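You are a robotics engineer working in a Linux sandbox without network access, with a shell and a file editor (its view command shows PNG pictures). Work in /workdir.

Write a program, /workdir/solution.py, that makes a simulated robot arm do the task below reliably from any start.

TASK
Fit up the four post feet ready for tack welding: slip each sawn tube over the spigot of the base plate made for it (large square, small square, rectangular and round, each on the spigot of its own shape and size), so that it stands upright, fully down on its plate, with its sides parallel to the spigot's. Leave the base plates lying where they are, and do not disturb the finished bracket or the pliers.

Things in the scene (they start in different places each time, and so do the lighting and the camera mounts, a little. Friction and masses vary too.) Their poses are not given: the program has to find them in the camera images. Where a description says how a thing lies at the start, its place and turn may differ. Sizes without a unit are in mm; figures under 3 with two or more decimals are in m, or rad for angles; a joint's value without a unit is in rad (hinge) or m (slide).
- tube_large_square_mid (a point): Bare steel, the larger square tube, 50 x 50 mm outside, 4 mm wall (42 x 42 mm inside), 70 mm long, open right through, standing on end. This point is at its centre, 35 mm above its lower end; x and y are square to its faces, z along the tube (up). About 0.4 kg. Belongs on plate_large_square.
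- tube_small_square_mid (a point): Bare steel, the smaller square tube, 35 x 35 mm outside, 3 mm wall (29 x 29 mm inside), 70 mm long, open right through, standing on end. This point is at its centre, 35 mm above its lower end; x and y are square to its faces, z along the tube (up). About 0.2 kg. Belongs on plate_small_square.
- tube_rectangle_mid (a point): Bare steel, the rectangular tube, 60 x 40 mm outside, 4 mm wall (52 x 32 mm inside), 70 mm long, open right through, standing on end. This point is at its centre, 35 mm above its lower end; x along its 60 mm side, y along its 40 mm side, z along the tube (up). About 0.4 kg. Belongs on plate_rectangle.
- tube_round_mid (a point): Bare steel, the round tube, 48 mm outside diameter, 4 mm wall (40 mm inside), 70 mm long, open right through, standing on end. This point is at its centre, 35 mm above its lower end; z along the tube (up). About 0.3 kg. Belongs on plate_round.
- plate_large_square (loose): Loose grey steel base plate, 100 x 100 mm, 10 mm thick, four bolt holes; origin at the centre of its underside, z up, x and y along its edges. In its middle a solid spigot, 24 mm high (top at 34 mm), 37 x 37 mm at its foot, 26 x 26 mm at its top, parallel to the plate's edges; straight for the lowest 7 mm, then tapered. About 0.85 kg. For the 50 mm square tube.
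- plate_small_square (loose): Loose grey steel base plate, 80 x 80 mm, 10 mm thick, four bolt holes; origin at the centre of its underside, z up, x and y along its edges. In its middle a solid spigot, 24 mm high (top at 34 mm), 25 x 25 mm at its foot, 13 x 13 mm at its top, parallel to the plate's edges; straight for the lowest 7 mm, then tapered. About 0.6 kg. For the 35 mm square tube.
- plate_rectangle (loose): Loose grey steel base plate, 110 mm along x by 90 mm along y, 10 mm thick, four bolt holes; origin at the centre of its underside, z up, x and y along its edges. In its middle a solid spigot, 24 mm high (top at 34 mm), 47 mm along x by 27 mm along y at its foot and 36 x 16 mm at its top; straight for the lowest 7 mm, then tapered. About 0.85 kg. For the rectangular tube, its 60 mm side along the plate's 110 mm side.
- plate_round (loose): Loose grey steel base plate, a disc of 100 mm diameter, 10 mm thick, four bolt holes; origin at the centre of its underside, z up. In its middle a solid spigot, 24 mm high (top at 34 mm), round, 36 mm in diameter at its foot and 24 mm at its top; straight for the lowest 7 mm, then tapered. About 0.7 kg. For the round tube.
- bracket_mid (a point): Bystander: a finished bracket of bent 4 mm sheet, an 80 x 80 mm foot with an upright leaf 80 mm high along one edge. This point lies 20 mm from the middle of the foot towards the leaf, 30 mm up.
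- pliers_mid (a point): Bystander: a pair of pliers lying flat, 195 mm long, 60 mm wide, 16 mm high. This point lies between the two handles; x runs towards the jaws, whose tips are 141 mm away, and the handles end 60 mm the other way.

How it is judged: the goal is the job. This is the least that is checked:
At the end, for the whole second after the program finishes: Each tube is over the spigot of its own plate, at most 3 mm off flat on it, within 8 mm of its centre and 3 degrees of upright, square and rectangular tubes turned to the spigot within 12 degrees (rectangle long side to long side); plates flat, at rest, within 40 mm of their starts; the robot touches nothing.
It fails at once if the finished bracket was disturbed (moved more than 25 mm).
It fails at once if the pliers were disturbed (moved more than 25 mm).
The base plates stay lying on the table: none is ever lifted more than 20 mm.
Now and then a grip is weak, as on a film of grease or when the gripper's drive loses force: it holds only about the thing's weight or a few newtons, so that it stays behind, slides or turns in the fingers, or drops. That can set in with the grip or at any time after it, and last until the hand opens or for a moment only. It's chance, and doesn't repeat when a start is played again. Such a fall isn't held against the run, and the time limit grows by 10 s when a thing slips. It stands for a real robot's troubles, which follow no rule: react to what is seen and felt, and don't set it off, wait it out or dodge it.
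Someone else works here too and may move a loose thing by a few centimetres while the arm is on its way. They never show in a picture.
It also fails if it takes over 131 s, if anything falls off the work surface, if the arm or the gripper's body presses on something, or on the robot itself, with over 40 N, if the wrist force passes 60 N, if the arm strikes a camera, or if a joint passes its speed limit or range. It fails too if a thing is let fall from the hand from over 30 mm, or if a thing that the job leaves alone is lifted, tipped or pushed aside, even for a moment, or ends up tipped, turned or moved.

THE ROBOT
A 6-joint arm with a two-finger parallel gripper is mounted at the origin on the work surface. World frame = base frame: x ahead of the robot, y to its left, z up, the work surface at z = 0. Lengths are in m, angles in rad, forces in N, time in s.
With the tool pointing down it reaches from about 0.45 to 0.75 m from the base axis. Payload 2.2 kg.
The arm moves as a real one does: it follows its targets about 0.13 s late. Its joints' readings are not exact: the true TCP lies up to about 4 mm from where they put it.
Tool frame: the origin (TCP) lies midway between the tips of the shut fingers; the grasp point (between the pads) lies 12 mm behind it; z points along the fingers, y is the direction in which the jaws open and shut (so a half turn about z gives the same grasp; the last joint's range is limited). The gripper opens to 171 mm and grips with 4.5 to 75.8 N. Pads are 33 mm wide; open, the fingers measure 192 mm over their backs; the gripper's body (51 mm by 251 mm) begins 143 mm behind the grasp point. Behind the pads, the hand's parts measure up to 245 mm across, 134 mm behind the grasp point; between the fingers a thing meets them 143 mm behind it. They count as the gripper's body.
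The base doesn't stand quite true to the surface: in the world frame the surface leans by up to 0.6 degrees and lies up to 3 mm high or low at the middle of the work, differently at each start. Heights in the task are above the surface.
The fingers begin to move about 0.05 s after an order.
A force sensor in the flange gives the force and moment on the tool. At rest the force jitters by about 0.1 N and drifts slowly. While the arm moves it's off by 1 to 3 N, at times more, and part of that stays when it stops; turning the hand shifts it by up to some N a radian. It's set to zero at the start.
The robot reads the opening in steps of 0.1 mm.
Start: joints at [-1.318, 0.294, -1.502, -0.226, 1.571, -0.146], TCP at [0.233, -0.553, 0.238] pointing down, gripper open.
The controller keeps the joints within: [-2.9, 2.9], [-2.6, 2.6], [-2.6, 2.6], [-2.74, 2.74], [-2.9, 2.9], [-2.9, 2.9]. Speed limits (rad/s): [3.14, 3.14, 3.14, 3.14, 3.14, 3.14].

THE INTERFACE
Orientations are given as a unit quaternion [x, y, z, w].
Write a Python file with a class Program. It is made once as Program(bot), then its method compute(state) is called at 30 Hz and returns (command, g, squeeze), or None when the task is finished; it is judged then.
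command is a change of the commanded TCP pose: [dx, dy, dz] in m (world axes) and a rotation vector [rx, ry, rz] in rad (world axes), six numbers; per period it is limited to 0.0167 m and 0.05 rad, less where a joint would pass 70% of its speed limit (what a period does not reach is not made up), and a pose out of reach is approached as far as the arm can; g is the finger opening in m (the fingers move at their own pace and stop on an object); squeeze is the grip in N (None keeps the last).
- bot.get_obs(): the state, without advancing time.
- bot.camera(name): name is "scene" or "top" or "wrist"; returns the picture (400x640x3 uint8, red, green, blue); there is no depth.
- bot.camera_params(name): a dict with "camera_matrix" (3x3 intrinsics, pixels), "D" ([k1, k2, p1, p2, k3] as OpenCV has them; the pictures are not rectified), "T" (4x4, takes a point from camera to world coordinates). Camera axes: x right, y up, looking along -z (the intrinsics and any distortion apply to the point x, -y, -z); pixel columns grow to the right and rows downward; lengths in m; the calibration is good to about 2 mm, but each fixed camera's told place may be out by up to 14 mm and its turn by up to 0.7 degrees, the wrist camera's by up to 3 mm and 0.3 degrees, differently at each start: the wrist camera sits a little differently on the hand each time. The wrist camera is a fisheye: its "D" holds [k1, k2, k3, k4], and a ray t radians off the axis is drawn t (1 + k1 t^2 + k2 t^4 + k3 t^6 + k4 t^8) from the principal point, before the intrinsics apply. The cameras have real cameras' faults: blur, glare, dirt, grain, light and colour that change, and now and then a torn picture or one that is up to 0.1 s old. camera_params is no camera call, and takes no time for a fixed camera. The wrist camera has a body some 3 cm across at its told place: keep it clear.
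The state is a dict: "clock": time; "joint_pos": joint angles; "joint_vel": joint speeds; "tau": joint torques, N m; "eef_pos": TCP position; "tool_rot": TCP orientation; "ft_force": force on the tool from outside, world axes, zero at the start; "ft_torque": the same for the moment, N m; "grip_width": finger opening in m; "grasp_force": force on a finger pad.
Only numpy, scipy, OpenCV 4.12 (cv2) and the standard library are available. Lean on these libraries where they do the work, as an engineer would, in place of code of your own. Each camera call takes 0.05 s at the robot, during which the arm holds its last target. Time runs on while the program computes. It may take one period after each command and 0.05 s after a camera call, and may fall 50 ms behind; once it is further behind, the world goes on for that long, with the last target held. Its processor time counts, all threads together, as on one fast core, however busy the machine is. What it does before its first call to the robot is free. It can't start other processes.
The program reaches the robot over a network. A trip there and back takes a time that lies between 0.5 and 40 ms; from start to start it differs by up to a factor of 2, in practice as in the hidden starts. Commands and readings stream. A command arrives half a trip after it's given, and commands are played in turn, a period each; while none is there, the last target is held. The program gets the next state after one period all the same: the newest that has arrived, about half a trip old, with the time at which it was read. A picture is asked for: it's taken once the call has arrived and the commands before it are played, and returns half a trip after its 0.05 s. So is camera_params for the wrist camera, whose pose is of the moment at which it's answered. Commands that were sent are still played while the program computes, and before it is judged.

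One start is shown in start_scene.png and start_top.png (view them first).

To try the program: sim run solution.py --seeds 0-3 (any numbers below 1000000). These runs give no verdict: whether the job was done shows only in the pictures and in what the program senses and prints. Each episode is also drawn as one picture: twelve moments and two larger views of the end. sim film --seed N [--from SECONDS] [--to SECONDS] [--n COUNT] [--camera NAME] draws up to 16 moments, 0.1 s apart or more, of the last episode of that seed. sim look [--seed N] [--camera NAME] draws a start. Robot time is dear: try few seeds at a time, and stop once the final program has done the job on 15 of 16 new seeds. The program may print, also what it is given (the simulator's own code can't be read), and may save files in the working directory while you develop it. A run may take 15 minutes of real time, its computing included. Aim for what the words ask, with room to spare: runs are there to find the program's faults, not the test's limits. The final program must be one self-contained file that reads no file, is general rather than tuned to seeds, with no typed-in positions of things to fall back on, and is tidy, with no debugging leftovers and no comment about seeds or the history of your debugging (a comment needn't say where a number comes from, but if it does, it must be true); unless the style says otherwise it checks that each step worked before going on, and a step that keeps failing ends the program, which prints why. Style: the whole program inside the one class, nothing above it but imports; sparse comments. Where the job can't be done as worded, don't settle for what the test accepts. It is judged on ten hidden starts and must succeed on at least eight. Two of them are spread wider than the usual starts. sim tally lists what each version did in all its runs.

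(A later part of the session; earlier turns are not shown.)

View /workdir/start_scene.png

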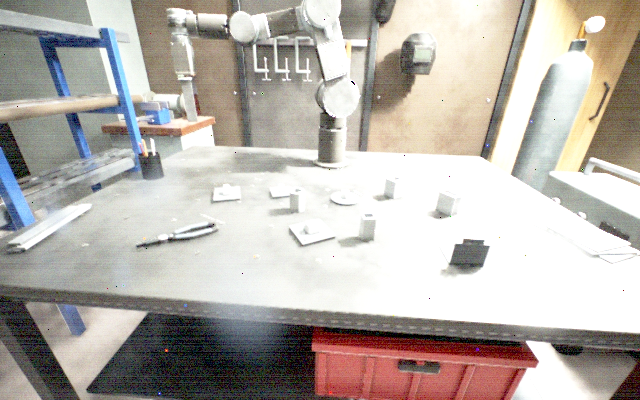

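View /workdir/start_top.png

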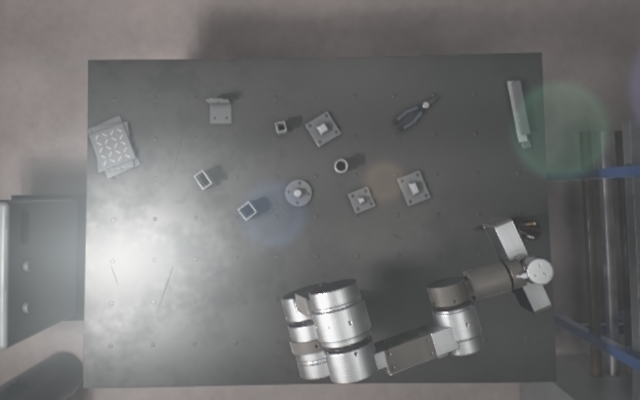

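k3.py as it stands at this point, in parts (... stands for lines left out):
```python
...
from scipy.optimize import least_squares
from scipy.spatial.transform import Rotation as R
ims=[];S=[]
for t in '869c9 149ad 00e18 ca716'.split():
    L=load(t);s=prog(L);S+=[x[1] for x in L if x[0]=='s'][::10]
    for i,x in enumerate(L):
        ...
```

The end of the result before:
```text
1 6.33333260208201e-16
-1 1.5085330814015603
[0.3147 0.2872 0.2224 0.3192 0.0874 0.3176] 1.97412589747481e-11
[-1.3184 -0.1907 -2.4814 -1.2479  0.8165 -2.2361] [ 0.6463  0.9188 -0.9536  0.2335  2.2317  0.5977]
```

```bash
cd /workdir; python3 - <<'E'
s=open('vis.txt').read()
def cut(s,a,b,new):
    i=s.index(a); j=s.index(b,i) if b else len(s); return s[:i]+new+s[j:]
s=cut(s,"    def make_tube","    # ---- Geometry",'''    @staticmethod
    def make_part(name, kind, size, period, face, other_edges, boxes, rest=0.0):
        """face: the level edges that are searched for; boxes: (centre, half size) of the room it takes."""
        return SimpleNamespace(name=name, kind=kind, size=size, period=period, face=np.vstack(face),
                               edges=np.vstack(face + other_edges), boxes=boxes, rest=rest, pose=None)

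    def make_tube(self, name):
        size, wall, _, _, period = self.SHAPES[name]
        half, is_round = self.TUBE_LENGTH / 2, not period
        outer = np.multiply(size, 0.985 if is_round else 1)  # the round tube looks a little under size
        edges = []
        for end in (1, -1):
            edges.append(self.outline(outer, is_round, end * half, 1, facing=end, walls=True))
            edges.append(self.outline(outer - 2 * wall, is_round, end * half, -1, facing=end))
        if not is_round:
            edges += [[sx * size[0] / 2, sy * size[1] / 2, z, 0, 0, 1, sx, 0, 0, 0, sy, 0, 0]
                      for sx in (1, -1) for sy in (1, -1) for z in np.linspace(-0.03, 0.03, 12)]
        boxes = [((0, 0, 0), (*outer / 2, half))]
        return self.make_part(f"{name} tube", "tube", size, period, edges[:2], edges[2:], boxes, half)

    def make_plate(self, name):
        _, _, size, top, period = self.SHAPES[name]
        is_round = not period
        x, y = (0.026, 0.026) if is_round else np.divide(size, 2) - 0.014
        face = [self.outline(size, is_round, self.PLATE_TOP, 1)]
        face += [self.outline((0.012, 0.012), True, self.PLATE_TOP, -1, (sx * x, sy * y))
                 for sx in (1, -1) for sy in (1, -1)]
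        spigot = [self.outline(top, is_round, self.SPIGOT_TOP, 1)]
        boxes = [((0, 0, 0), (*np.divide(size, 2), self.PLATE_TOP)),
                 ((0, 0, 0), (*np.divide(top, 2) + 0.005, self.SPIGOT_TOP))]
        return self.make_part(f"{name} plate", "plate", size, period or np.pi / 2, face, spigot, boxes)

    def make_bracket(self):
        size = (0.08, 0.08)
        foot = [self.outline(size, False, 0.004, 1)]
        foot += [self.outline((0.009, 0.009), True, 0.004, -1, (-0.02, y)) for y in (0.022, -0.022)]
        leaf = [self.line((0.038, -0.036, 0.08), (0.038, 0.036, 0.08), 0)]
        return self.make_part("bracket", "bystander", size, 2 * np.pi, foot, leaf, [((0, 0, 0), (0.045, 0.045, 0.085))])

    def make_pliers(self):
        face = [self.outline((0.025, 0.025), True, 0.01, 1, (0.052, 0))]
        for side in (1, -1):
            for edge in (1, -1):
                end, knee, neck = [(x, side * y + edge * 0.006, 0.01)
                                   for x, y in ((-0.064, 0.021), (-0.02, 0.0225), (0.022, 0.011))]
                face += [self.line(end, knee, -edge), self.line(knee, neck, -edge)]
        boxes = [((0.02, 0, 0), (0.107, 0.035, 0.018))]
        return self.make_part("pliers", "bystander", (0.1, 0.06), 2 * np.pi, face, [], boxes)

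''')
s=s.replace("    @staticmethod\n    def make_part",'''    def line(self, start, end, polarity):
        tangent = np.subtract(end, start) / np.linalg.norm(np.subtract(end, start))
        return [[*point, *tangent, *self.UP, *self.UP, polarity] for point in np.linspace(start, end, 10)]

    @staticmethod
    def make_part''')
s=cut(s,"        view.clear = np.zeros","    @staticmethod\n    def gradient",'''        view.beyond_body = np.zeros(grey.shape, np.uint8)
        cv2.fillPoly(view.beyond_body, [np.array(self.BEYOND_BODY)], 1)
        view.clear = view.beyond_body.copy()
        gap = self.state["grip_width"] / 2
        for side in (1, -1):
            self.hide(view, self.tool_pose(), [(x, side * y, z) for x in (-0.02, 0.02)
                                               for y in (gap - 0.001, gap + 0.015) for z in (0.003, -0.15)])
        return view

    def hide(self, view, pose, points):
        pixels = self.project(view, self.transform(pose, points))[0]
        cv2.fillConvexPoly(view.clear, cv2.convexHull(pixels.round().astype(np.int32)), 0)

''')
s=cut(s,"        rotation = view.from_world[:3, :3]","    def visible_edges",'''        local = self.transform(view.from_world, points)
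        pixels, jacobian = cv2.fisheye.projectPoints(local[None], np.zeros(3), np.zeros(3), view.K, view.D)
        return pixels[0], jacobian[:, 11:14].reshape(-1, 2, 3) @ view.from_world[:3, :3]

''').replace("    @staticmethod\n    def project(view","    def project(self, view")
s=s.replace("edges[seen, :3] @ pose[:3, :3].T + pose[:3, 3],","self.transform(pose, edges[seen, :3]),")
s=s.replace("    @staticmethod\n    def turn",'''    @staticmethod
    def transform(pose, points):
        return np.asarray(points) @ pose[:3, :3].T + pose[:3, 3]

    @staticmethod
    def turn''')
s=s.replace('''    def match_edges(self, view, part, pose, reach):
        """For each model edge point: pixels to the picture's edge, its clarity, and the pose Jacobian."""''','''    def edge_profiles(self, view, part, pose, reach):
        """Across each model edge point: offsets and clarity of the picture's edges, pose Jacobian, whether seen."""''')
s=cut(s,"        best = np.arange(len(points))","    def edge_maps",'''        shift = np.einsum("ni,nij->nj", left, jacobian)
        return offset, clarity * seen[:, None], np.c_[shift, np.cross(points - pose[:3, 3], shift)], seen

    def match_edges(self, views, part, pose, reach):
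        profiles = [self.edge_profiles(view, part, pose, reach) for view in views]
        offset, clarity, rows, seen = map(np.concatenate, zip(*profiles))
        best = np.arange(len(rows)), np.argmax(clarity * np.exp(-0.5 * (offset / reach) ** 2), axis=1)
        return offset[best], clarity[best], rows, seen.mean()

    def nudge(self, view, part, pose):
        """Shift a pose by the few millimetres that put most of its edges on the picture's."""
        reach = 8
        _, clarity, rows, _ = self.edge_profiles(view, part, pose, reach)
        clarity = cv2.GaussianBlur(clarity, (7, 1), 1.3)
        shifts = np.mgrid[-8:9, -8:9].reshape(2, -1) * 0.0007
        columns = np.clip(np.rint(2 * (rows[:, :2] @ shifts + reach)), 0, 4 * reach).astype(int)
        best = np.argmax(np.take_along_axis(clarity, columns, axis=1).sum(axis=0))
        return self.frame(pose[:3, 3] + (*shifts[:, best], 0), pose[:3, :3])

    def fit(self, views, part, pose, freedom, axes=np.eye(3)):
        """Refine a pose; freedom is the expected error along and about the given axes."""
        basis = np.kron(np.eye(2), axes) * freedom
        total = np.zeros(6)
        for reach in (3.0, 2.5, 1.5, 1.5):
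            offset, clarity, rows, _ = self.match_edges(views, part, pose, reach)
            rows, step = rows @ basis, np.zeros(6)
            for scale in (reach / 2, reach / 3, reach / 3):
                weight = 0.5 * clarity ** 2 / (1 + ((offset - rows @ step) / scale) ** 2)
                step = np.linalg.solve(rows.T * weight @ rows + np.eye(6), rows.T @ (weight * offset) - total)
            total += step
            twist = basis @ step
            pose = self.frame(pose[:3, 3] + twist[:3], self.turn(twist[3:]) @ pose[:3, :3])
        offset, clarity, _, seen = self.match_edges(views, part, pose, 1.5)
        score = np.mean(clarity * np.exp(-0.5 * offset ** 2)) / seen if seen > 0.25 else 0.0
        return SimpleNamespace(part=part, pose=pose, score=score, seen=seen, merit=score * np.sqrt(seen))

''')
s=cut(s,"    def scan",None,'''    def scan(self, maps, face, yaws, count):
        """The places and turns at which the edges of a level face match best."""
        corner, layers = maps
        margin = int(np.linalg.norm(face[:, :2], axis=1).max() / self.CELL) + 1
        size = len(layers[0]) - 2 * margin
        scores = np.zeros((len(yaws), size, size), np.float32)
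        for score, yaw in zip(scores, yaws):
            cells = np.rint(face[:, :3] @ self.turn(yaw * self.UP).T / self.CELL).astype(int) + margin
            brighter = self.heading(face[:, 3:5].T) + yaw + face[:, 12] * np.pi / 2
            directions = np.rint(brighter / (2 * np.pi) * self.DIRECTIONS).astype(int) % self.DIRECTIONS
            for (x, y, _), k in zip(cells, directions):
                score += layers[k][y:y + size, x:x + size]
        best, matches = scores.max(axis=0), []
        for _ in range(count):
            x, y = cv2.minMaxLoc(best)[3]
            matches.append((corner + (np.array([x, y]) + margin) * self.CELL, yaws[np.argmax(scores[:, y, x])]))
            cv2.circle(best, (x, y), 8, 0, -1)
        return matches

    def standing_poses(self, view, part, centre, radius, count=3):
        level = self.table_height(centre) + part.rest + part.face[0, 2]
        maps = self.edge_maps(view, centre, level, radius + 0.7 * max(part.size))
        yaws = np.arange(0, part.period or 0.01, 0.008 / max(part.size))
        return [self.resting_pose(part, point, yaw) for point, yaw in self.scan(maps, part.face[::2], yaws, count)]

    def lying_poses(self, view, tube, centre, radius):
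        poses = []
        for side in range(len(set(tube.size))):
            width, height = np.roll(tube.size, side)
            level = self.table_height(centre) + height * (1 if tube.period else 0.7)
            face = self.outline((width, self.TUBE_LENGTH), False, 0, 1)
            faces = np.vstack([face, face * np.r_[np.ones(12), -1]])
            maps = self.edge_maps(view, centre, level, radius + 0.05)
            for point, yaw in self.scan(maps, faces, np.arange(0, np.pi, 0.1), 4):
                rotation = Rotation.from_euler("zxz", (side * np.pi / 2, np.pi / 2, yaw)).as_matrix()
                poses.append(self.frame((*point, self.table_height(point) + height / 2), rotation))
        return poses

    def locate(self, view, part, threshold):
        """Update the pose of a part that stands near where it was last seen; False if it is not there."""
        poses = [self.resting_pose(part, part.pose[:3, 3], self.heading(part.pose[:, 0]))]
        poses += self.standing_poses(view, part, part.pose[:3, 3], 0.065)
        found = self.best_fit([self.fit([view], part, pose, self.ON_TABLE) for pose in poses], threshold)
        if found:
            part.pose = found.pose
        return bool(found)

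    def best_fit(self, fits, threshold):
        """The best fit that is good enough and not in the place of another thing of its kind."""
        def taken(found):
            return any(np.linalg.norm(other.pose[:2, 3] - found.pose[:2, 3]) < 0.03 for other in self.known()
                       if other is not found.part and other.kind == found.part.kind)
        return max((f for f in fits if f.score > threshold and not taken(f)), key=lambda f: f.merit, default=None)

    def refresh(self, view, ignore):
        """Follow the things in view that have been moved."""
        for part in self.known(ignore):
            if np.linalg.norm(part.pose[:2, 3] - view.eye[:2]) < 0.22:
                found = self.fit([view], part, part.pose, self.ON_TABLE)
                if found.seen > 0.6 and found.score < 0.45:
                    self.locate(view, part, 0.68)

    def locate_fallen(self, views, tube, centre):
        """Update the pose of a tube that may stand, lie or lean anywhere in view; False if it is not seen."""
        poses = []
        for view in views:
            poses += self.standing_poses(view, tube, centre, 0.22) + self.lying_poses(view, tube, centre, 0.22)
        fits = [self.fit(views, tube, pose, self.ANY_WAY) for pose in poses]
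        remaining = list(fits)
        for _ in range(2):
            best = self.best_fit(remaining, 0.25)
            if not best or best.score > 0.68:
                break
            remaining = [f for f in remaining if np.linalg.norm(f.pose[:3, 3] - best.pose[:3, 3]) > 0.015]
            top = best.pose[:3, 3] + 0.03 * self.UP
            for bearing in np.arange(0, 2 * np.pi, np.pi / 4):
                for lean in (0.2, 0.45):
                    tilt = self.turn(lean * np.array([np.cos(bearing), np.sin(bearing), 0]))
                    pose = self.frame(top + 0.02 * lean * self.UP - 0.03 * tilt[:, 2], tilt @ best.pose[:3, :3])
                    fits.append(self.fit(views, tube, self.nudge(views[1], tube, pose), self.ANY_WAY))
        best = self.best_fit([f for f in fits if f.seen > 0.5], self.GOOD_FIT)
        if best:
            pose = self.fit(views, tube, best.pose, self.ANY_WAY).pose
            tube.pose = pose if pose[2, 2] > 0 else pose @ self.HALF_TURN
        return bool(best)
''')
s=s.replace('np.diag([1.0, -1.0, -1.0, 1.0])','self.HALF_TURN')
open('vis.txt','w').write(s)
E
cat > init.txt <<'E'
    HALF_TURN = np.diag([1.0, -1.0, -1.0, 1.0])

    CELL = 0.002
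    DIRECTIONS = 16
    BEYOND_BODY = ((2, 2), (637, 2), (637, 250), (540, 250), (320, 270), (80, 242), (2, 242))
    GOOD_FIT = 0.48
    # How far a fit may shift and turn a pose
    UNLEVELLED = (0.02, 0.02, 0.008, 0, 0, 0.5)
    ON_TABLE = (0.02, 0.02, 0.001, 0, 0, 0.5)
    ON_PLATE = (0.01, 0.01, 0.004, 0.03, 0.03, 0.2)
    IN_HAND = (0.006, 0.003, 0.004, 0.003, 0.03, 0.01)
    ANY_WAY = (0.02, 0.02, 0.01, 0.12, 0.12, 0.3)

    SURVEY_HEIGHT = 0.20
    HOVER_HEIGHT = 0.11
    GRIP_HEIGHT = 0.028
    FINGER_GAP = 0.009
    GRIP_FORCE = 50.0
    FITTING_FORCE = 25.0
    ATTEMPTS = 6

    class Setback(Exception):
        """A step did not work; the tube is tried again."""

    def __init__(self, bot):
        cv2.setNumThreads(1)
        self.pairs = [(self.make_tube(name), self.make_plate(name)) for name in self.SHAPES]
        self.parts = [part for pair in self.pairs for part in pair] + [self.make_bracket(), self.make_pliers()]
        self.finished = []
        self.table = np.zeros(3)
        self.bot = bot
        self.state = bot.get_obs()
        self.sent = self.tool_pose()
        self.goal = np.r_[self.sent[:3, 3], self.heading(self.sent[:, 0]), 0.0]
        self.stride = np.zeros(3)
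        self.opening, self.squeeze = 0.07, self.GRIP_FORCE
        self.held_width = None
        self.grip = None  # pose of the held tube in the tool frame
        self.steps = self.run()

    def compute(self, state):
        self.state = state
        return next(self.steps, None)
E
cat > job.txt <<'E'

    # ---- The job

    def run(self):
        yield from self.survey()
        if self.missing():
            print("Stopping: could not find the", ", ".join(self.missing()))
            return
        waiting = list(self.pairs)
        while waiting:
            waiting.sort(key=lambda pair: np.linalg.norm(pair[0].pose[:2, 3] - self.goal[:2]))
            tube, plate = waiting.pop(0)
            for attempt in range(self.ATTEMPTS):
                try:
                    if attempt:
                        yield from self.recover(tube, plate)
                    if not self.is_seated(tube, plate):
                        yield from self.fit_up(tube, plate)
                    break
                except self.Setback as setback:
                    print(f"{self.state['clock']:.1f} s, {tube.name}: {setback}")
            else:
                print(f"Stopping: the {tube.name} could not be fitted in {self.ATTEMPTS} attempts")
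                return
            self.finished += [tube, plate]
        print("All four tubes are seated")

    def known(self, ignore=()):
        return [part for part in self.parts if part.pose is not None and not any(part is other for other in ignore)]

    def missing(self):
        return [part.name for pair in self.pairs for part in pair if part.pose is None]

    def look(self):
        yield from self.settle()
        pictures = [self.bot.camera("wrist") for _ in range(3)]
        return self.make_view(pictures, self.bot.camera_params("wrist"))

    def survey(self):
        fits = []
        for radius, bearings in ((0.44, (-0.8, -0.4, 0.0, 0.4, 0.8)), (0.53, (1.0, 0.6, 0.2, -0.2, -0.6, -1.0))):
            for bearing in bearings:
                outward = np.array([np.cos(bearing), np.sin(bearing)])
                yield from self.move((*radius * outward, self.SURVEY_HEIGHT, bearing, 0))
                view = yield from self.look()
                for part in self.parts:
                    poses = self.standing_poses(view, part, (radius + 0.17) * outward, 0.25, 2)
                    fits += [self.fit([view], part, pose, self.UNLEVELLED) for pose in poses]
            self.assign(fits)
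            if not self.missing():
                return

    def assign(self, fits):
        """Give each part its best fit, one part to a place, and level the table through the plates."""
        for part in self.parts:
            part.pose = None
        rows, heights = list(np.diag([0.25, 0.25, 0.2])), [0, 0, 0]
        for found in sorted(fits, key=lambda f: -f.merit):
            part, point = found.part, found.pose[:3, 3]
            vacant = all(np.linalg.norm(point[:2] - other.pose[:2, 3]) > 0.045 for other in self.known())
            if found.merit > 0.56 and part.pose is None and vacant:
                part.pose = found.pose
            if found.merit > 0.75 and part.kind == "plate":
                rows.append((point[0] - 0.6, point[1], 1))
                heights.append(point[2])
        self.table = np.linalg.lstsq(np.array(rows), np.array(heights), rcond=None)[0]

    def fit_up(self, tube, plate):
        yield from self.pick(tube, plate)
        yield from self.carry(tube, plate)
        seat = yield from self.line_up(tube, plate)
        yield from self.lower(seat)
        yield from self.release(tube)
        yield from self.inspect(tube, plate)

    def grasps(self, tube):
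        """Hand goals and widths for gripping a tube that stands on the table."""
        yaws = self.heading(tube.pose[:, 0]) + np.arange(0, 2 * np.pi, np.pi / 2 if tube.period else np.pi / 8)
        z = self.table_height(tube.pose[:, 3]) + self.GRIP_HEIGHT
        return [(np.array([*tube.pose[:2, 3], z, yaw, 0]), tube.size[1 - i % 2]) for i, yaw in enumerate(yaws)]

    def goal_holding(self, grip, centre, yaw, pitch):
        """The hand goal that puts the centre of the gripped tube at the given point."""
        return np.r_[centre - self.transform(self.goal_pose((0, 0, 0, yaw, pitch)), grip[:3, 3]), yaw, pitch]

    def seats(self, tube, plate, grip):
        """Hand goals that put the gripped tube down on its plate."""
        first = self.heading(plate.pose[:, 0]) + self.heading(grip[:, 0]) if tube.period else self.goal[3]
        centre = plate.pose[:3, 3] + (self.PLATE_TOP + tube.rest) * self.UP
        return [self.goal_holding(grip, centre, yaw, self.righting_pitch(grip))
                for yaw in first + np.arange(0, 2 * np.pi, tube.period or np.pi / 4)]

    def righting_pitch(self, grip):
        return self.wrap(np.arctan2(grip[0, 2], grip[2, 2]), np.pi)

    def same_way(self, goals):
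        return min(goals, key=lambda goal: abs(self.wrap(goal[3] - self.goal[3])))

    def choose_grasp(self, tube, plate):
        def total_effort(grasp):
            goal, width = grasp
            seats = self.seats(tube, plate, np.linalg.inv(self.goal_pose(goal)) @ tube.pose)
            return (1.3 * self.effort(self.goal, goal, width, [tube])
                    + min(self.effort(goal, seat, width, [tube, plate]) for seat in seats))
        return min(self.grasps(tube), key=total_effort)

    def pick(self, tube, plate):
        for _ in range(4):
            goal, width = self.choose_grasp(tube, plate)
            self.opening = width + 2 * self.FINGER_GAP
            yield from self.move(self.at_height(goal, self.HOVER_HEIGHT))
            view = yield from self.look()
            self.refresh(view, [tube] + self.finished)
            if not self.locate(view, tube, self.GOOD_FIT):
                raise self.Setback("it is not where it was")
            goal = self.same_way(goal for goal, _ in self.grasps(tube))
            if np.linalg.norm(goal[:2] - self.goal[:2]) < 0.008 and abs(self.wrap(goal[3] - self.goal[3])) < 0.2:
                yield from self.grasp(tube, goal, width)
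                return
        raise self.Setback("it does not stay in one place")

    def grasp(self, tube, goal, width):
        yield from self.move(goal + (0, 0, 0.062, 0, 0))
        if (yield from self.descend(goal[2], 0.045)):
            raise self.Setback("a finger met something on the way down")
        self.opening, self.squeeze = 0.0, self.GRIP_FORCE
        widths = []
        while len(widths) < 40 and (len(widths) < 8 or np.ptp(widths[-4:]) > 0.0003):
            yield from self.pause(1)
            widths.append(self.state["grip_width"])
        if abs(widths[-1] - width) > 0.004:
            raise self.Setback(f"the fingers closed to {1000 * widths[-1]:.0f} mm, not {1000 * width:.0f} mm")
        self.held_width, self.grip = width, np.linalg.inv(self.tool_pose()) @ tube.pose
        # The pads square the tube up between them.
        axes = self.grip[:3, :3]
        if tube.period:
            face = axes[:, np.argmax(abs(axes[1, :2]))]
            squaring = Rotation.align_vectors([(0, np.sign(face[1]), 0)], [face])[0]
        else:
            squaring = Rotation.align_vectors([axes[:, 2] * (1, 0, 1)], [axes[:, 2]])[0]
        self.grip[:3, :3] = squaring.as_matrix() @ axes

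    def look_at_grip(self, tube):
        """Measure the tube in the hand; returns the view with the tube blanked out."""
        view = yield from self.look()
        between_fingers = SimpleNamespace(**{**vars(view), "clear": view.beyond_body})
        tool = self.tool_pose()
        start = self.nudge(between_fingers, tube, tool @ self.grip)
        found = self.fit([between_fingers], tube, start, self.IN_HAND, tool[:3, :3])
        grip = np.linalg.inv(tool) @ found.pose
        slide = grip[2, 3] - (self.GRIP_HEIGHT - tube.rest)
        if found.score < 0.38 or slide > 0.009 or abs(self.righting_pitch(grip)) > 0.1:
            raise self.Setback("it has shifted in the hand")
        self.grip = grip
        self.hide(view, found.pose, 1.08 * tube.edges[:, :3])
        return view

    def carry(self, tube, plate):
        """Take the tube, no higher than need be, to where the camera sees the plate past it."""
        ignore = [tube, plate]
        yield from self.watch_grip(self.move(self.at_height(self.goal, self.GRIP_HEIGHT + 0.02)))
        yield from self.look_at_grip(tube)
        seat = min(self.seats(tube, plate, self.grip), key=lambda s: self.effort(self.goal, s, self.held_width, ignore))
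        seat[:2] -= 0.04 * np.array([np.cos(seat[3]), np.sin(seat[3])])
        seat[:2] *= np.clip(np.hypot(*seat[:2]), 0.42, 0.76) / np.hypot(*seat[:2])
        yield from self.watch_grip(self.travel(tube, seat, self.GRIP_HEIGHT))

    def watch_grip(self, motion):
        for command in motion:
            yield command
            if self.state["grasp_force"] < 0.5 * self.GRIP_FORCE:
                raise self.Setback("the grip has gone weak")

    def line_up(self, tube, plate):
        """Bring the tube just above the spigot, until a fresh picture agrees; returns the seated hand goal."""
        for _ in range(6):
            view = yield from self.look_at_grip(tube)
            if not self.locate(view, plate, 0.58):
                raise self.Setback("its plate is not where it was")
            seat = self.same_way(self.seats(tube, plate, self.grip))
            above = seat + (0, 0, self.SPIGOT_TOP - self.PLATE_TOP + 0.011, 0, 0)
            error = np.linalg.norm(above[:3] - self.state["eef_pos"])
            if self.goal[2] > above[2] + 0.015:
                yield from self.move((*above[:2], self.goal[2], *above[3:]))
            yield from self.move(above)
            if error < 0.004:
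                return seat
        raise self.Setback("it could not be lined up with the spigot")

    def lower(self, seat):
        """Feel the tube down over the spigot, giving way sideways."""
        self.squeeze = self.FITTING_FORCE
        tare = yield from self.resting_force()
        pressing = 0
        for _ in range(180):
            force = self.state["ft_force"] - tare
            gap = self.state["eef_pos"][2] - seat[2]
            pressing = pressing + 1 if force[2] > 4 else 0
            if (pressing >= 2 and gap < 0.005) or (pressing >= 30 and gap < 0.012) or gap < -0.008:
                yield from self.step((*self.goal[:2], self.state["eef_pos"][2], *self.goal[3:]))
                return
            if pressing > 60:
                break
            down = (0.028 if gap > 0.009 else 0.012) * np.clip((7 - force[2]) / 5, -1, 1)
            sideways = force[:2] * max(0, 1 - 2 / (np.linalg.norm(force[:2]) + 1e-9))
            yield from self.step(self.goal + np.r_[np.clip(0.002 * sideways, -0.01, 0.01), -down, 0, 0] / 30)
        raise self.Setback("it does not go down over the spigot")

    def release(self, tube):
        """Open the fingers and rise clear."""
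        if self.grip is not None:
            tube.pose = self.tool_pose() @ self.grip
            if tube.pose[2, 2] < 0:
                tube.pose = tube.pose @ self.HALF_TURN
        self.opening = max(self.opening, self.state["grip_width"] + 2 * self.FINGER_GAP * (self.opening == 0))
        self.held_width = self.grip = None
        for _ in range(25):
            yield from self.pause(1)
            if self.state["grip_width"] > self.opening - 0.005:
                break
        if self.goal[2] < self.at_height(self.goal, self.HOVER_HEIGHT)[2]:
            yield from self.move(self.at_height(self.goal, self.HOVER_HEIGHT))

    def inspect(self, tube, plate):
        view = yield from self.look()
        found = self.fit([view], tube, self.nudge(view, tube, tube.pose), self.ON_PLATE)
        tube.pose = found.pose
        self.hide(view, tube.pose, 1.08 * tube.edges[:, :3])
        if not (found.score > self.GOOD_FIT and self.locate(view, plate, 0.58) and self.is_seated(tube, plate)):
            raise self.Setback("it is not seen to be seated")
        self.refresh(view, [tube, plate] + self.finished)

    def is_seated(self, tube, plate):
        relative = np.linalg.inv(plate.pose) @ tube.pose
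        twist = self.wrap(self.heading(relative[:, 0]), tube.period) if tube.period else 0
        return (np.hypot(*relative[:2, 3]) < 0.0055 and relative[2, 3] < self.PLATE_TOP + tube.rest + 0.005
                and relative[2, 2] > np.cos(0.07) and abs(twist) < 0.18)

    # ---- Recovery

    def recover(self, tube, plate):
        """Empty the hand, find the tube, and get it standing on the table unless it is seated."""
        where = self.state["eef_pos"]
        for share in np.linspace(1, 0, 8):
            yield from self.step(self.goal + np.r_[share * self.stride[:2], 0, 0, 0])
        if self.held_width:
            yield from self.set_down(tube)
            where = tube.pose[:3, 3]
        else:
            yield from self.release(tube)
        yield from self.find(tube, plate, where)
        for _ in range(4):
            height = tube.pose[2, 3] - tube.rest - self.table_height(tube.pose[:, 3])
            if self.is_seated(tube, plate) or (tube.pose[2, 2] > np.cos(0.09) and height < 0.006):
                return
            goal, width = self.choose_rescue(tube)
            self.opening = width + 2 * self.FINGER_GAP
            yield from self.move(self.at_height((*goal[:4], 0), 0.14))
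            yield from self.move(self.at_height(goal, 0.125))
            yield from self.settle()
            yield from self.grasp(tube, goal, width)
            yield from self.set_down(tube)
        raise self.Setback("it could not be stood up")

    def find(self, tube, plate, where):
        self.opening = 0.12
        places = [where[:2]] + sorted((0.58 * np.array([np.cos(b), np.sin(b)]) for b in (-0.7, 0, 0.7)),
                                      key=lambda place: np.linalg.norm(place - where[:2]))
        for _ in range(6):
            if not places:
                break
            place = places.pop(0)
            bearing, radius = self.heading(place), np.clip(np.hypot(*place) - 0.09, 0.41, 0.68)
            views = []
            for side in (-0.09, 0, 0.09):
                yield from self.move((*self.turn(bearing * self.UP) @ (radius, side, 0.17), bearing, 0))
                views.append((yield from self.look()))
            self.refresh(views[1], [tube] + self.finished)
            if self.locate_fallen(views, tube, place):
                if np.linalg.norm(tube.pose[:2, 3] - place) < 0.17:
                    self.hide(views[1], tube.pose, 1.08 * tube.edges[:, :3])
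                    if np.linalg.norm(plate.pose[:2, 3] - place) < 0.2:
                        self.locate(views[1], plate, 0.65)
                    return
                places.insert(0, tube.pose[:2, 3])
        raise self.Setback("it cannot be found")

    def choose_rescue(self, tube):
        """A grasp of a leaning or lying tube: slanted if that can stand it up, else straight down to move it."""
        centre, axis = tube.pose[:3, 3], tube.pose[:3, 2]
        if tube.period:
            jaws = [(tube.pose[:3, i], tube.size[i]) for i in (0, 1)]
        else:
            jaws = [(np.array([np.cos(a), np.sin(a), np.cos(a) * axis[0] + np.sin(a) * axis[1]]), tube.size[0])
                    for a in self.heading(axis) + np.arange(0, np.pi, np.pi / 8)]
        options = []
        for jaw, width in jaws:
            for yaw in self.heading(jaw) + np.array([1, -1]) * np.pi / 2:
                ahead = np.array([np.cos(yaw), np.sin(yaw), 0])
                lean = np.arctan2(axis @ ahead, axis[2])
                if axis[2] > np.cos(0.6):
                    goals = [(np.r_[centre - depth * axis, yaw, pitch], 0)
                             for pitch in (lean, 0) for depth in (0.007, -0.005)]
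                else:
                    goals = []
                    for pitch in (0.7, -0.7, 0.0):
                        corner = 0.0165 * np.sign(pitch) * (np.cos(pitch) * ahead - np.sin(pitch) * self.UP)
                        for extra in (0, 0.007):
                            z = max(self.table_height(centre) + 0.008, centre[2] - 0.016) + extra
                            cost = 100 * extra + 6 * (abs(self.wrap(pitch - lean, np.pi)) > self.MAX_PITCH)
                            goals.append((np.r_[(*centre[:2], z) - corner, yaw, pitch], cost))
                options += [(cost + 100 * jaw[2] ** 2 + self.effort(self.goal, goal, width, [tube]), goal, width)
                            for goal, cost in goals]
        return min(options, key=lambda option: option[0])[1:]

    def set_down(self, tube):
        """Put the held tube on a free spot: upright if the hand can tilt that far, else lying across the reach."""
        pitch, rest = self.righting_pitch(self.grip), tube.rest
        lying = abs(pitch) > self.MAX_PITCH
        if lying:
            pitch, rest = self.wrap(pitch + np.pi / 2, np.pi), (sum(tube.size) - self.held_width) / 2
        needs_room = lying or abs(pitch) > 0.2
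        spots = [(r * np.cos(b), r * np.sin(b)) for b in np.arange(-0.75, 0.76, 0.05)
                 for r in (np.arange(0.54, 0.65, 0.025) if needs_room else np.arange(0.45, 0.71, 0.025))]
        if not needs_room:
            spots.append(self.goal[:2])

        def spot_cost(spot):
            room = self.distance_to([(*spot, self.table_height(spot))], [tube])
            return 6 * np.linalg.norm(spot - self.goal[:2]) + 300 * max(0, (0.07 if needs_room else 0.045) - room)

        options = []
        for spot in sorted(spots, key=spot_cost)[:12]:
            turns = (np.pi / 2, -np.pi / 2) if needs_room else (self.polar(self.goal)[3],)
            for turn in turns:
                centre = np.array([*spot, self.table_height(spot) + rest])
                goal = self.goal_holding(self.grip, centre, self.heading(spot) + turn, pitch)
                options.append((spot_cost(spot) + self.effort(self.goal, goal, self.held_width, [tube]), goal))
        goal = min(options, key=lambda option: option[0])[1]
        if needs_room or np.linalg.norm(goal[:2] - self.goal[:2]) > 0.008:
            yield from self.travel(tube, goal, 0.055)
        yield from self.move((*goal[:2], min(self.goal[2], goal[2] + (0.015 if needs_room else 0.04)), *goal[3:]))
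        if not (yield from self.descend(goal[2] - 0.01, 0.025)):
            print(f"The {tube.name} is down at table height, but the table was not felt")
        yield from self.release(tube)
E
cat > mot.txt <<'E'

    # ---- Motion. A goal is x, y, z, yaw and pitch of the hand; at zero pitch it points down.

    def tool_pose(self):
        return self.frame(self.state["eef_pos"], Rotation.from_quat(self.state["tool_rot"]).as_matrix())

    def goal_pose(self, goal):
        return self.frame(goal[:3], Rotation.from_euler("xyz", (np.pi, goal[4], goal[3])).as_matrix())

    def at_height(self, goal, height):
        return np.array([*goal[:2], self.table_height(goal) + height, *goal[3:]])

    def polar(self, goal):
        bearing = self.heading(goal)
        return np.array([np.hypot(*goal[:2]), bearing, goal[2], self.wrap(goal[3] - bearing), goal[4]])

    def path(self, goal, shares):
        """Goals along the arc about the base from the present goal to the given one."""
        start = self.polar(self.goal)
        radius, bearing, z, yaw, pitch = (start + np.outer(shares, self.polar(goal) - start)).T
        return np.c_[radius * np.cos(bearing), radius * np.sin(bearing), z, bearing + yaw, pitch]

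    def step(self, goal):
        self.goal = np.array(goal, float)
        pose = self.goal_pose(self.goal)
        shift = pose[:3, 3] - self.sent[:3, 3]
        twist = Rotation.from_matrix(pose[:3, :3] @ self.sent[:3, :3].T).as_rotvec()
        self.stride = shift / max(1, np.linalg.norm(shift) / 0.0165)
        twist /= max(1, np.linalg.norm(twist) / 0.049)
        self.sent = self.frame(self.sent[:3, 3] + self.stride, self.turn(twist) @ self.sent[:3, :3])
        yield np.r_[self.stride, twist], self.opening, self.squeeze
        if self.held_width and self.state["grip_width"] < self.held_width - 0.008:
            self.opening = self.held_width + 2 * self.FINGER_GAP
            self.held_width = self.grip = None
            raise self.Setback("it slipped out of the hand")

    def pause(self, periods):
        for _ in range(periods):
            yield from self.step(self.goal)

    def move(self, goal):
        speed, acceleration = (0.38, 0.9) if self.held_width else (0.45, 1.5)
        start, end = self.polar(self.goal), self.polar(goal)
        change = end - start
        distance = np.linalg.norm(change[:3] * (1, max(start[0], end[0]), 1))
        angle = max(abs(change[1] + change[3]), 0.75 * abs(change[3])) + 1.5 * abs(change[4])
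        duration = max(np.pi / 2 * distance / speed, np.pi * np.sqrt(distance / 2 / acceleration),
                       np.pi / 2 * angle / 1.45, np.pi * np.sqrt(angle / 2 / 8))
        phases = np.linspace(0, np.pi, int(30 * duration) + 2)[1:]
        for waypoint in self.path(goal, (1 - np.cos(phases)) / 2):
            yield from self.step(waypoint)

    def travel(self, tube, goal, overhang):
        """Carry the tube, which reaches overhang below the fingertips, level to above the goal."""
        route = self.path(goal, np.linspace(0, 1, 60))[:, :2]
        tall = any(np.linalg.norm(route - part.pose[:2, 3], axis=1).min() < 0.075 + 0.7 * max(part.size)
                   for part in self.known([tube]) if part.kind != "plate")
        z = max(map(self.table_height, route)) + overhang + (0.1 if tall else 0.048)
        yield from self.move((*self.goal[:2], z, *self.goal[3:]))
        if abs(goal[4] - self.goal[4]) > 0.2:
            yield from self.move((*self.goal[:4], 0))
            yield from self.move((*goal[:2], z, goal[3], 0))
        yield from self.move((*goal[:2], z, *goal[3:]))

    def settle(self):
        """Wait for the arm to stop, and take note of where it really is."""
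        yield from self.pause(7)
        for _ in range(15):
            if np.max(np.abs(self.state["joint_vel"])) < 0.02:
                break
            yield from self.pause(1)
        yield from self.pause(2)
        self.sent = self.tool_pose()

    def resting_force(self):
        yield from self.pause(5)
        readings = []
        for _ in range(3):
            yield from self.pause(1)
            readings.append(self.state["ft_force"])
        return np.mean(readings, axis=0)

    def descend(self, z, speed):
        """Go straight down to z; stops and returns True on contact."""
        tare = yield from self.resting_force()
        heights = np.arange(self.goal[2], z - 0.15 * speed, -speed / 30)
        for height in np.maximum(heights, z):
            yield from self.step((*self.goal[:2], height, *self.goal[3:]))
            if self.state["ft_force"][2] - tare[2] > 6:
                yield from self.step((*self.goal[:2], self.state["eef_pos"][2], *self.goal[3:]))
                return True
        return False

    def distance_to(self, points, ignore):
        """Least distance from the points to the boxes of the known things."""
        return min(np.max(abs((points - part.pose[:3, 3]) @ part.pose[:3, :3] - centre) - half, axis=1).min()
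                   for part in self.known(ignore) for centre, half in part.boxes)

    def overreach(self, goal):
        """How far the fourth joint would be outside the room in which it moves freely."""
        pose = self.goal_pose(goal)
        wrist = pose[:3, 3] - self.HAND_LENGTH * pose[:3, 2]
        radius = np.sqrt(max(wrist[:2] @ wrist[:2] - self.ARM_OFFSET ** 2, 0))
        bearing = self.heading(wrist) - np.arctan2(self.ARM_OFFSET, radius)
        tilt = np.arctan2(pose[:2, 2] @ (np.cos(bearing), np.sin(bearing)), -pose[2, 2])
        out = radius - self.WRIST_LENGTH * np.cos(tilt)
        up = wrist[2] - self.WRIST_LENGTH * np.sin(tilt) - self.SHOULDER_HEIGHT
        return max(0, 0.19 - out, -0.12 - up, np.hypot(out, abs(up + 0.06) + 0.06) - 0.585)

    def effort(self, start, goal, width, ignore):
        """Cost of a hand goal: turning of the wrist, nearness of other things, and reach."""
        back = width / 2 + self.FINGER_GAP + 0.012
        hand = [(x, y, z) for x in (-0.017, 0, 0.017) for y in (-back, back) for z in np.linspace(0, -0.14, 8)]
        hand += [(x, y, -0.145) for x in (-0.026, 0.026) for y in np.linspace(-0.125, 0.125, 9)]
        crowding = max(0, 0.012 - self.distance_to(self.transform(self.goal_pose(goal), hand), ignore))
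        wrist = self.polar(goal)[3]
        return (abs(wrist - self.polar(start)[3]) + 0.3 * abs(wrist) + 100 * max(0, abs(wrist) - 2.1)
                + 300 * crowding + 2000 * max(0, crowding - 0.009) + 1000 * self.overreach(goal))
E
python3 - <<'E'
s=open('init.txt').read()
s=s.replace("    SURVEY_HEIGHT","    SHOULDER_HEIGHT, ARM_OFFSET, WRIST_LENGTH, HAND_LENGTH = 0.319, 0.087, 0.222, 0.318\n    MAX_PITCH = 0.95\n    SURVEY_HEIGHT",1)
open('init.txt','w').write(s)
s=open('dev.txt').read()
s=s[:s.index("    def locate(")]+'''    def best_fit(s, *a):
        r = super().best_fit(*a)
        s.best = r
        if r: s.dump('f', r.part.name, r.pose, r.score, r.seen, None)
        return r
    def say(s, *a): print(f"{s.state['clock']:.1f}", *a)
    def note(s, k, v): s.stat.setdefault(k, []).append(v)
    def run(s):
        s.stat = {}
        yield from super().run()
        print({k: (round(float(min(v)), 2), round(float(max(v)), 2)) for k, v in s.stat.items()})
    def assign(s, fits):
        super().assign(fits)
        s.say('survey', [(round(float(max([f.merit for f in fits if f.pose is p.pose], default=0)), 2)) for p in s.parts], s.table * 1e3)
    def locate(s, view, part, th):
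        old = part.pose[:2, 3].copy()
        r = super().locate(view, part, th)
        d = np.linalg.norm(old - part.pose[:2, 3])
        if r and th < .6: s.note(part.kind, s.best.score)
        if r and (VERB or d > .008): s.say(f"locate {part.name} {s.best.score:.2f} {s.best.seen:.2f} th {th} moved {d*1e3:.0f}", part.pose[:3, 3] * 1e3)
        return r
    def locate_fallen(s, views, tube, c):
        r = super().locate_fallen(views, tube, c)
        s.dump('case', tube.name, c)
        s.say('fallen', r, r and round(s.last.score, 2), tube.pose[:3, 3] * 1e3, 'tilt', round(np.degrees(np.arccos(min(1,tube.pose[2, 2])))))
        return r
    def choose_rescue(s, tube):
        g, w = super().choose_rescue(tube); s.say('rescue', s.polar(g) * (1e3, 57.3, 1e3, 57.3, 57.3), w, round(s.effort(s.goal, g, w, [tube]), 1)); return g, w
    def set_down(s, tube):
        yield from super().set_down(tube); s.say('set down', s.polar(s.goal) * (1e3, 57.3, 1e3, 57.3, 57.3), tube.pose[:3, 3] * 1e3)
    def look_at_grip(s, tube):
        try: return (yield from super().look_at_grip(tube))
        finally:
            s.note('grip', s.last.score)
            if s.grip is not None: s.note('gz', s.grip[2, 3] * 1e3); s.note('gp', np.degrees(s.righting_pitch(s.grip)))
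    def lower(s, seat):
        F = []
        try:
            for c in super().lower(seat):
                F.append(np.r_[s.state['ft_force'], s.state['eef_pos'][2] - seat[2]]); yield c
        finally:
            if len(F) > 9:
                F = np.array(F[7:]); F[:, :3] -= F[0, :3]; up = F[F[:, 3] > F[-1, 3] + .003]
                s.low = f"gap {F[-1,3]*1e3:.1f} Fway {abs(up[:, :3]).max() if len(up) else 0:.1f}"
    def inspect(s, tube, plate):
        old = plate.pose[:2, 3].copy()
        try: yield from super().inspect(tube, plate)
        finally:
            rel = np.linalg.inv(plate.pose) @ tube.pose
            s.say('seat', tube.name, s.low, rel[:3, 3] * 1e3, f"tilt {np.degrees(np.arccos(min(1,rel[2,2]))):.1f} twist {np.degrees(s.wrap(s.heading(rel[:,0]), tube.period or 1e-6)):.1f} plate moved {np.linalg.norm(old-plate.pose[:2,3])*1e3:.1f}")
'''
s=s.replace("        s.last = f\n","        s.last = f\n        if freedom is s.ON_PLATE: s.note('insp', f.score)\n")
open('dev.txt','w').write(s)
E
sh mk.sh 0
cat > t2.py <<'E'
from lib import *
import time
ims=[]
for t in sys.argv[1:]:
    L=load(t);s=prog(L);N={p.name:p for p in s.parts};got={}
    for i,x in enumerate(L):
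        if x[0]=='case':
            X=[y for y in L[:i] if y[0]=='v'][-3:]
            if t in '869c9 149ad 00e18 ca716': X=[X[0],X[2],X[1]]
            else: got={}
            V=[restore(s,y) for y in X]
            for n in got: N[n].pose=got[n]
            tube=N[x[1]]; sc=[]; of=s.best_fit
            def bf(fits,th): sc[:]=fits; return of(fits,th)
            s.best_fit=bf; t0=time.process_time(); r=s.locate_fallen(V,tube,x[2]); del s.best_fit
            d=lambda f:np.linalg.norm(f.pose[:3,3]-tube.pose[:3,3])
            o=s.best_fit([f for f in sc if d(f)>.02],0)
            print(t,x[1],r,f"{max([f.score for f in sc if d(f)<.01],default=0):.2f} other {o.score:.2f}",tube.pose[:3,3]*1e3,round(np.degrees(np.arccos(tube.pose[2,2]))),tube.pose[2,:2]*57,round(s.table_height(tube.pose[:,3])*1e3,1),round(time.process_time()-t0,1))
            if r:
                got[x[1]]=tube.pose; s.goal=np.r_[s.state['eef_pos'],s.heading(s.state['eef_pos']),0]
                g,w=s.choose_rescue(tube); print('     ',s.polar(g)*(1e3,57.3,1e3,57.3,57.3),w,round(s.effort(s.goal,g,w,[tube]),1))
            ims.append(draw(s,V[1],X[1],[(tube,tube.pose)] if r else [],1.5,(160,30,480,280)))
sheet(ims)
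E
OMP_NUM_THREADS=1 python3 t2.py 869c9 149ad 00e18 ca716
```

View /workdir/m.png

```text
Traceback (most recent call last):
  File "/workdir/t2.py", line 15, in <module>
    s.best_fit=bf; t0=time.process_time(); r=s.locate_fallen(V,tube,x[2]); del s.best_fit
                                             ~~~~~~~~~~~~~~~^^^^^^^^^^^^^
  File "/workdir/solution.py", line 818, in locate_fallen
    fits = [self.fit(views, tube, pose, self.ANY_WAY) for pose in poses]
            ~~~~~~~~^^^^^^^^^^^^^^^^^^^^^^^^^^^^^^^^^
  File "/workdir/solution.py", line 722, in fit
    offset, clarity, rows, _ = self.match_edges(views, part, pose, reach)
                               ~~~~~~~~~~~~~~~~^^^^^^^^^^^^^^^^^^^^^^^^^^
  File "/workdir/solution.py", line 702, in match_edges
    profiles = [self.edge_profiles(view, part, pose, reach) for view in views]
                ~~~~~~~~~~~~~~~~~~^^^^^^^^^^^^^^^^^^^^^^^^^
  File "/workdir/solution.py", line 683, in edge_profiles
    points, tangents, polarity = self.visible_edges(view, part, pose)
                                 ~~~~~~~~~~~~~~~~~~^^^^^^^^^^^^^^^^^^
  File "/workdir/solution.py", line 670, in visible_edges
    if part.kind == "tube" and not part.symmetry and off_axis > radius:
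                                   ^^^^^^^^^^^^^
AttributeError: 'types.SimpleNamespace' object has no attribute 'symmetry'
```

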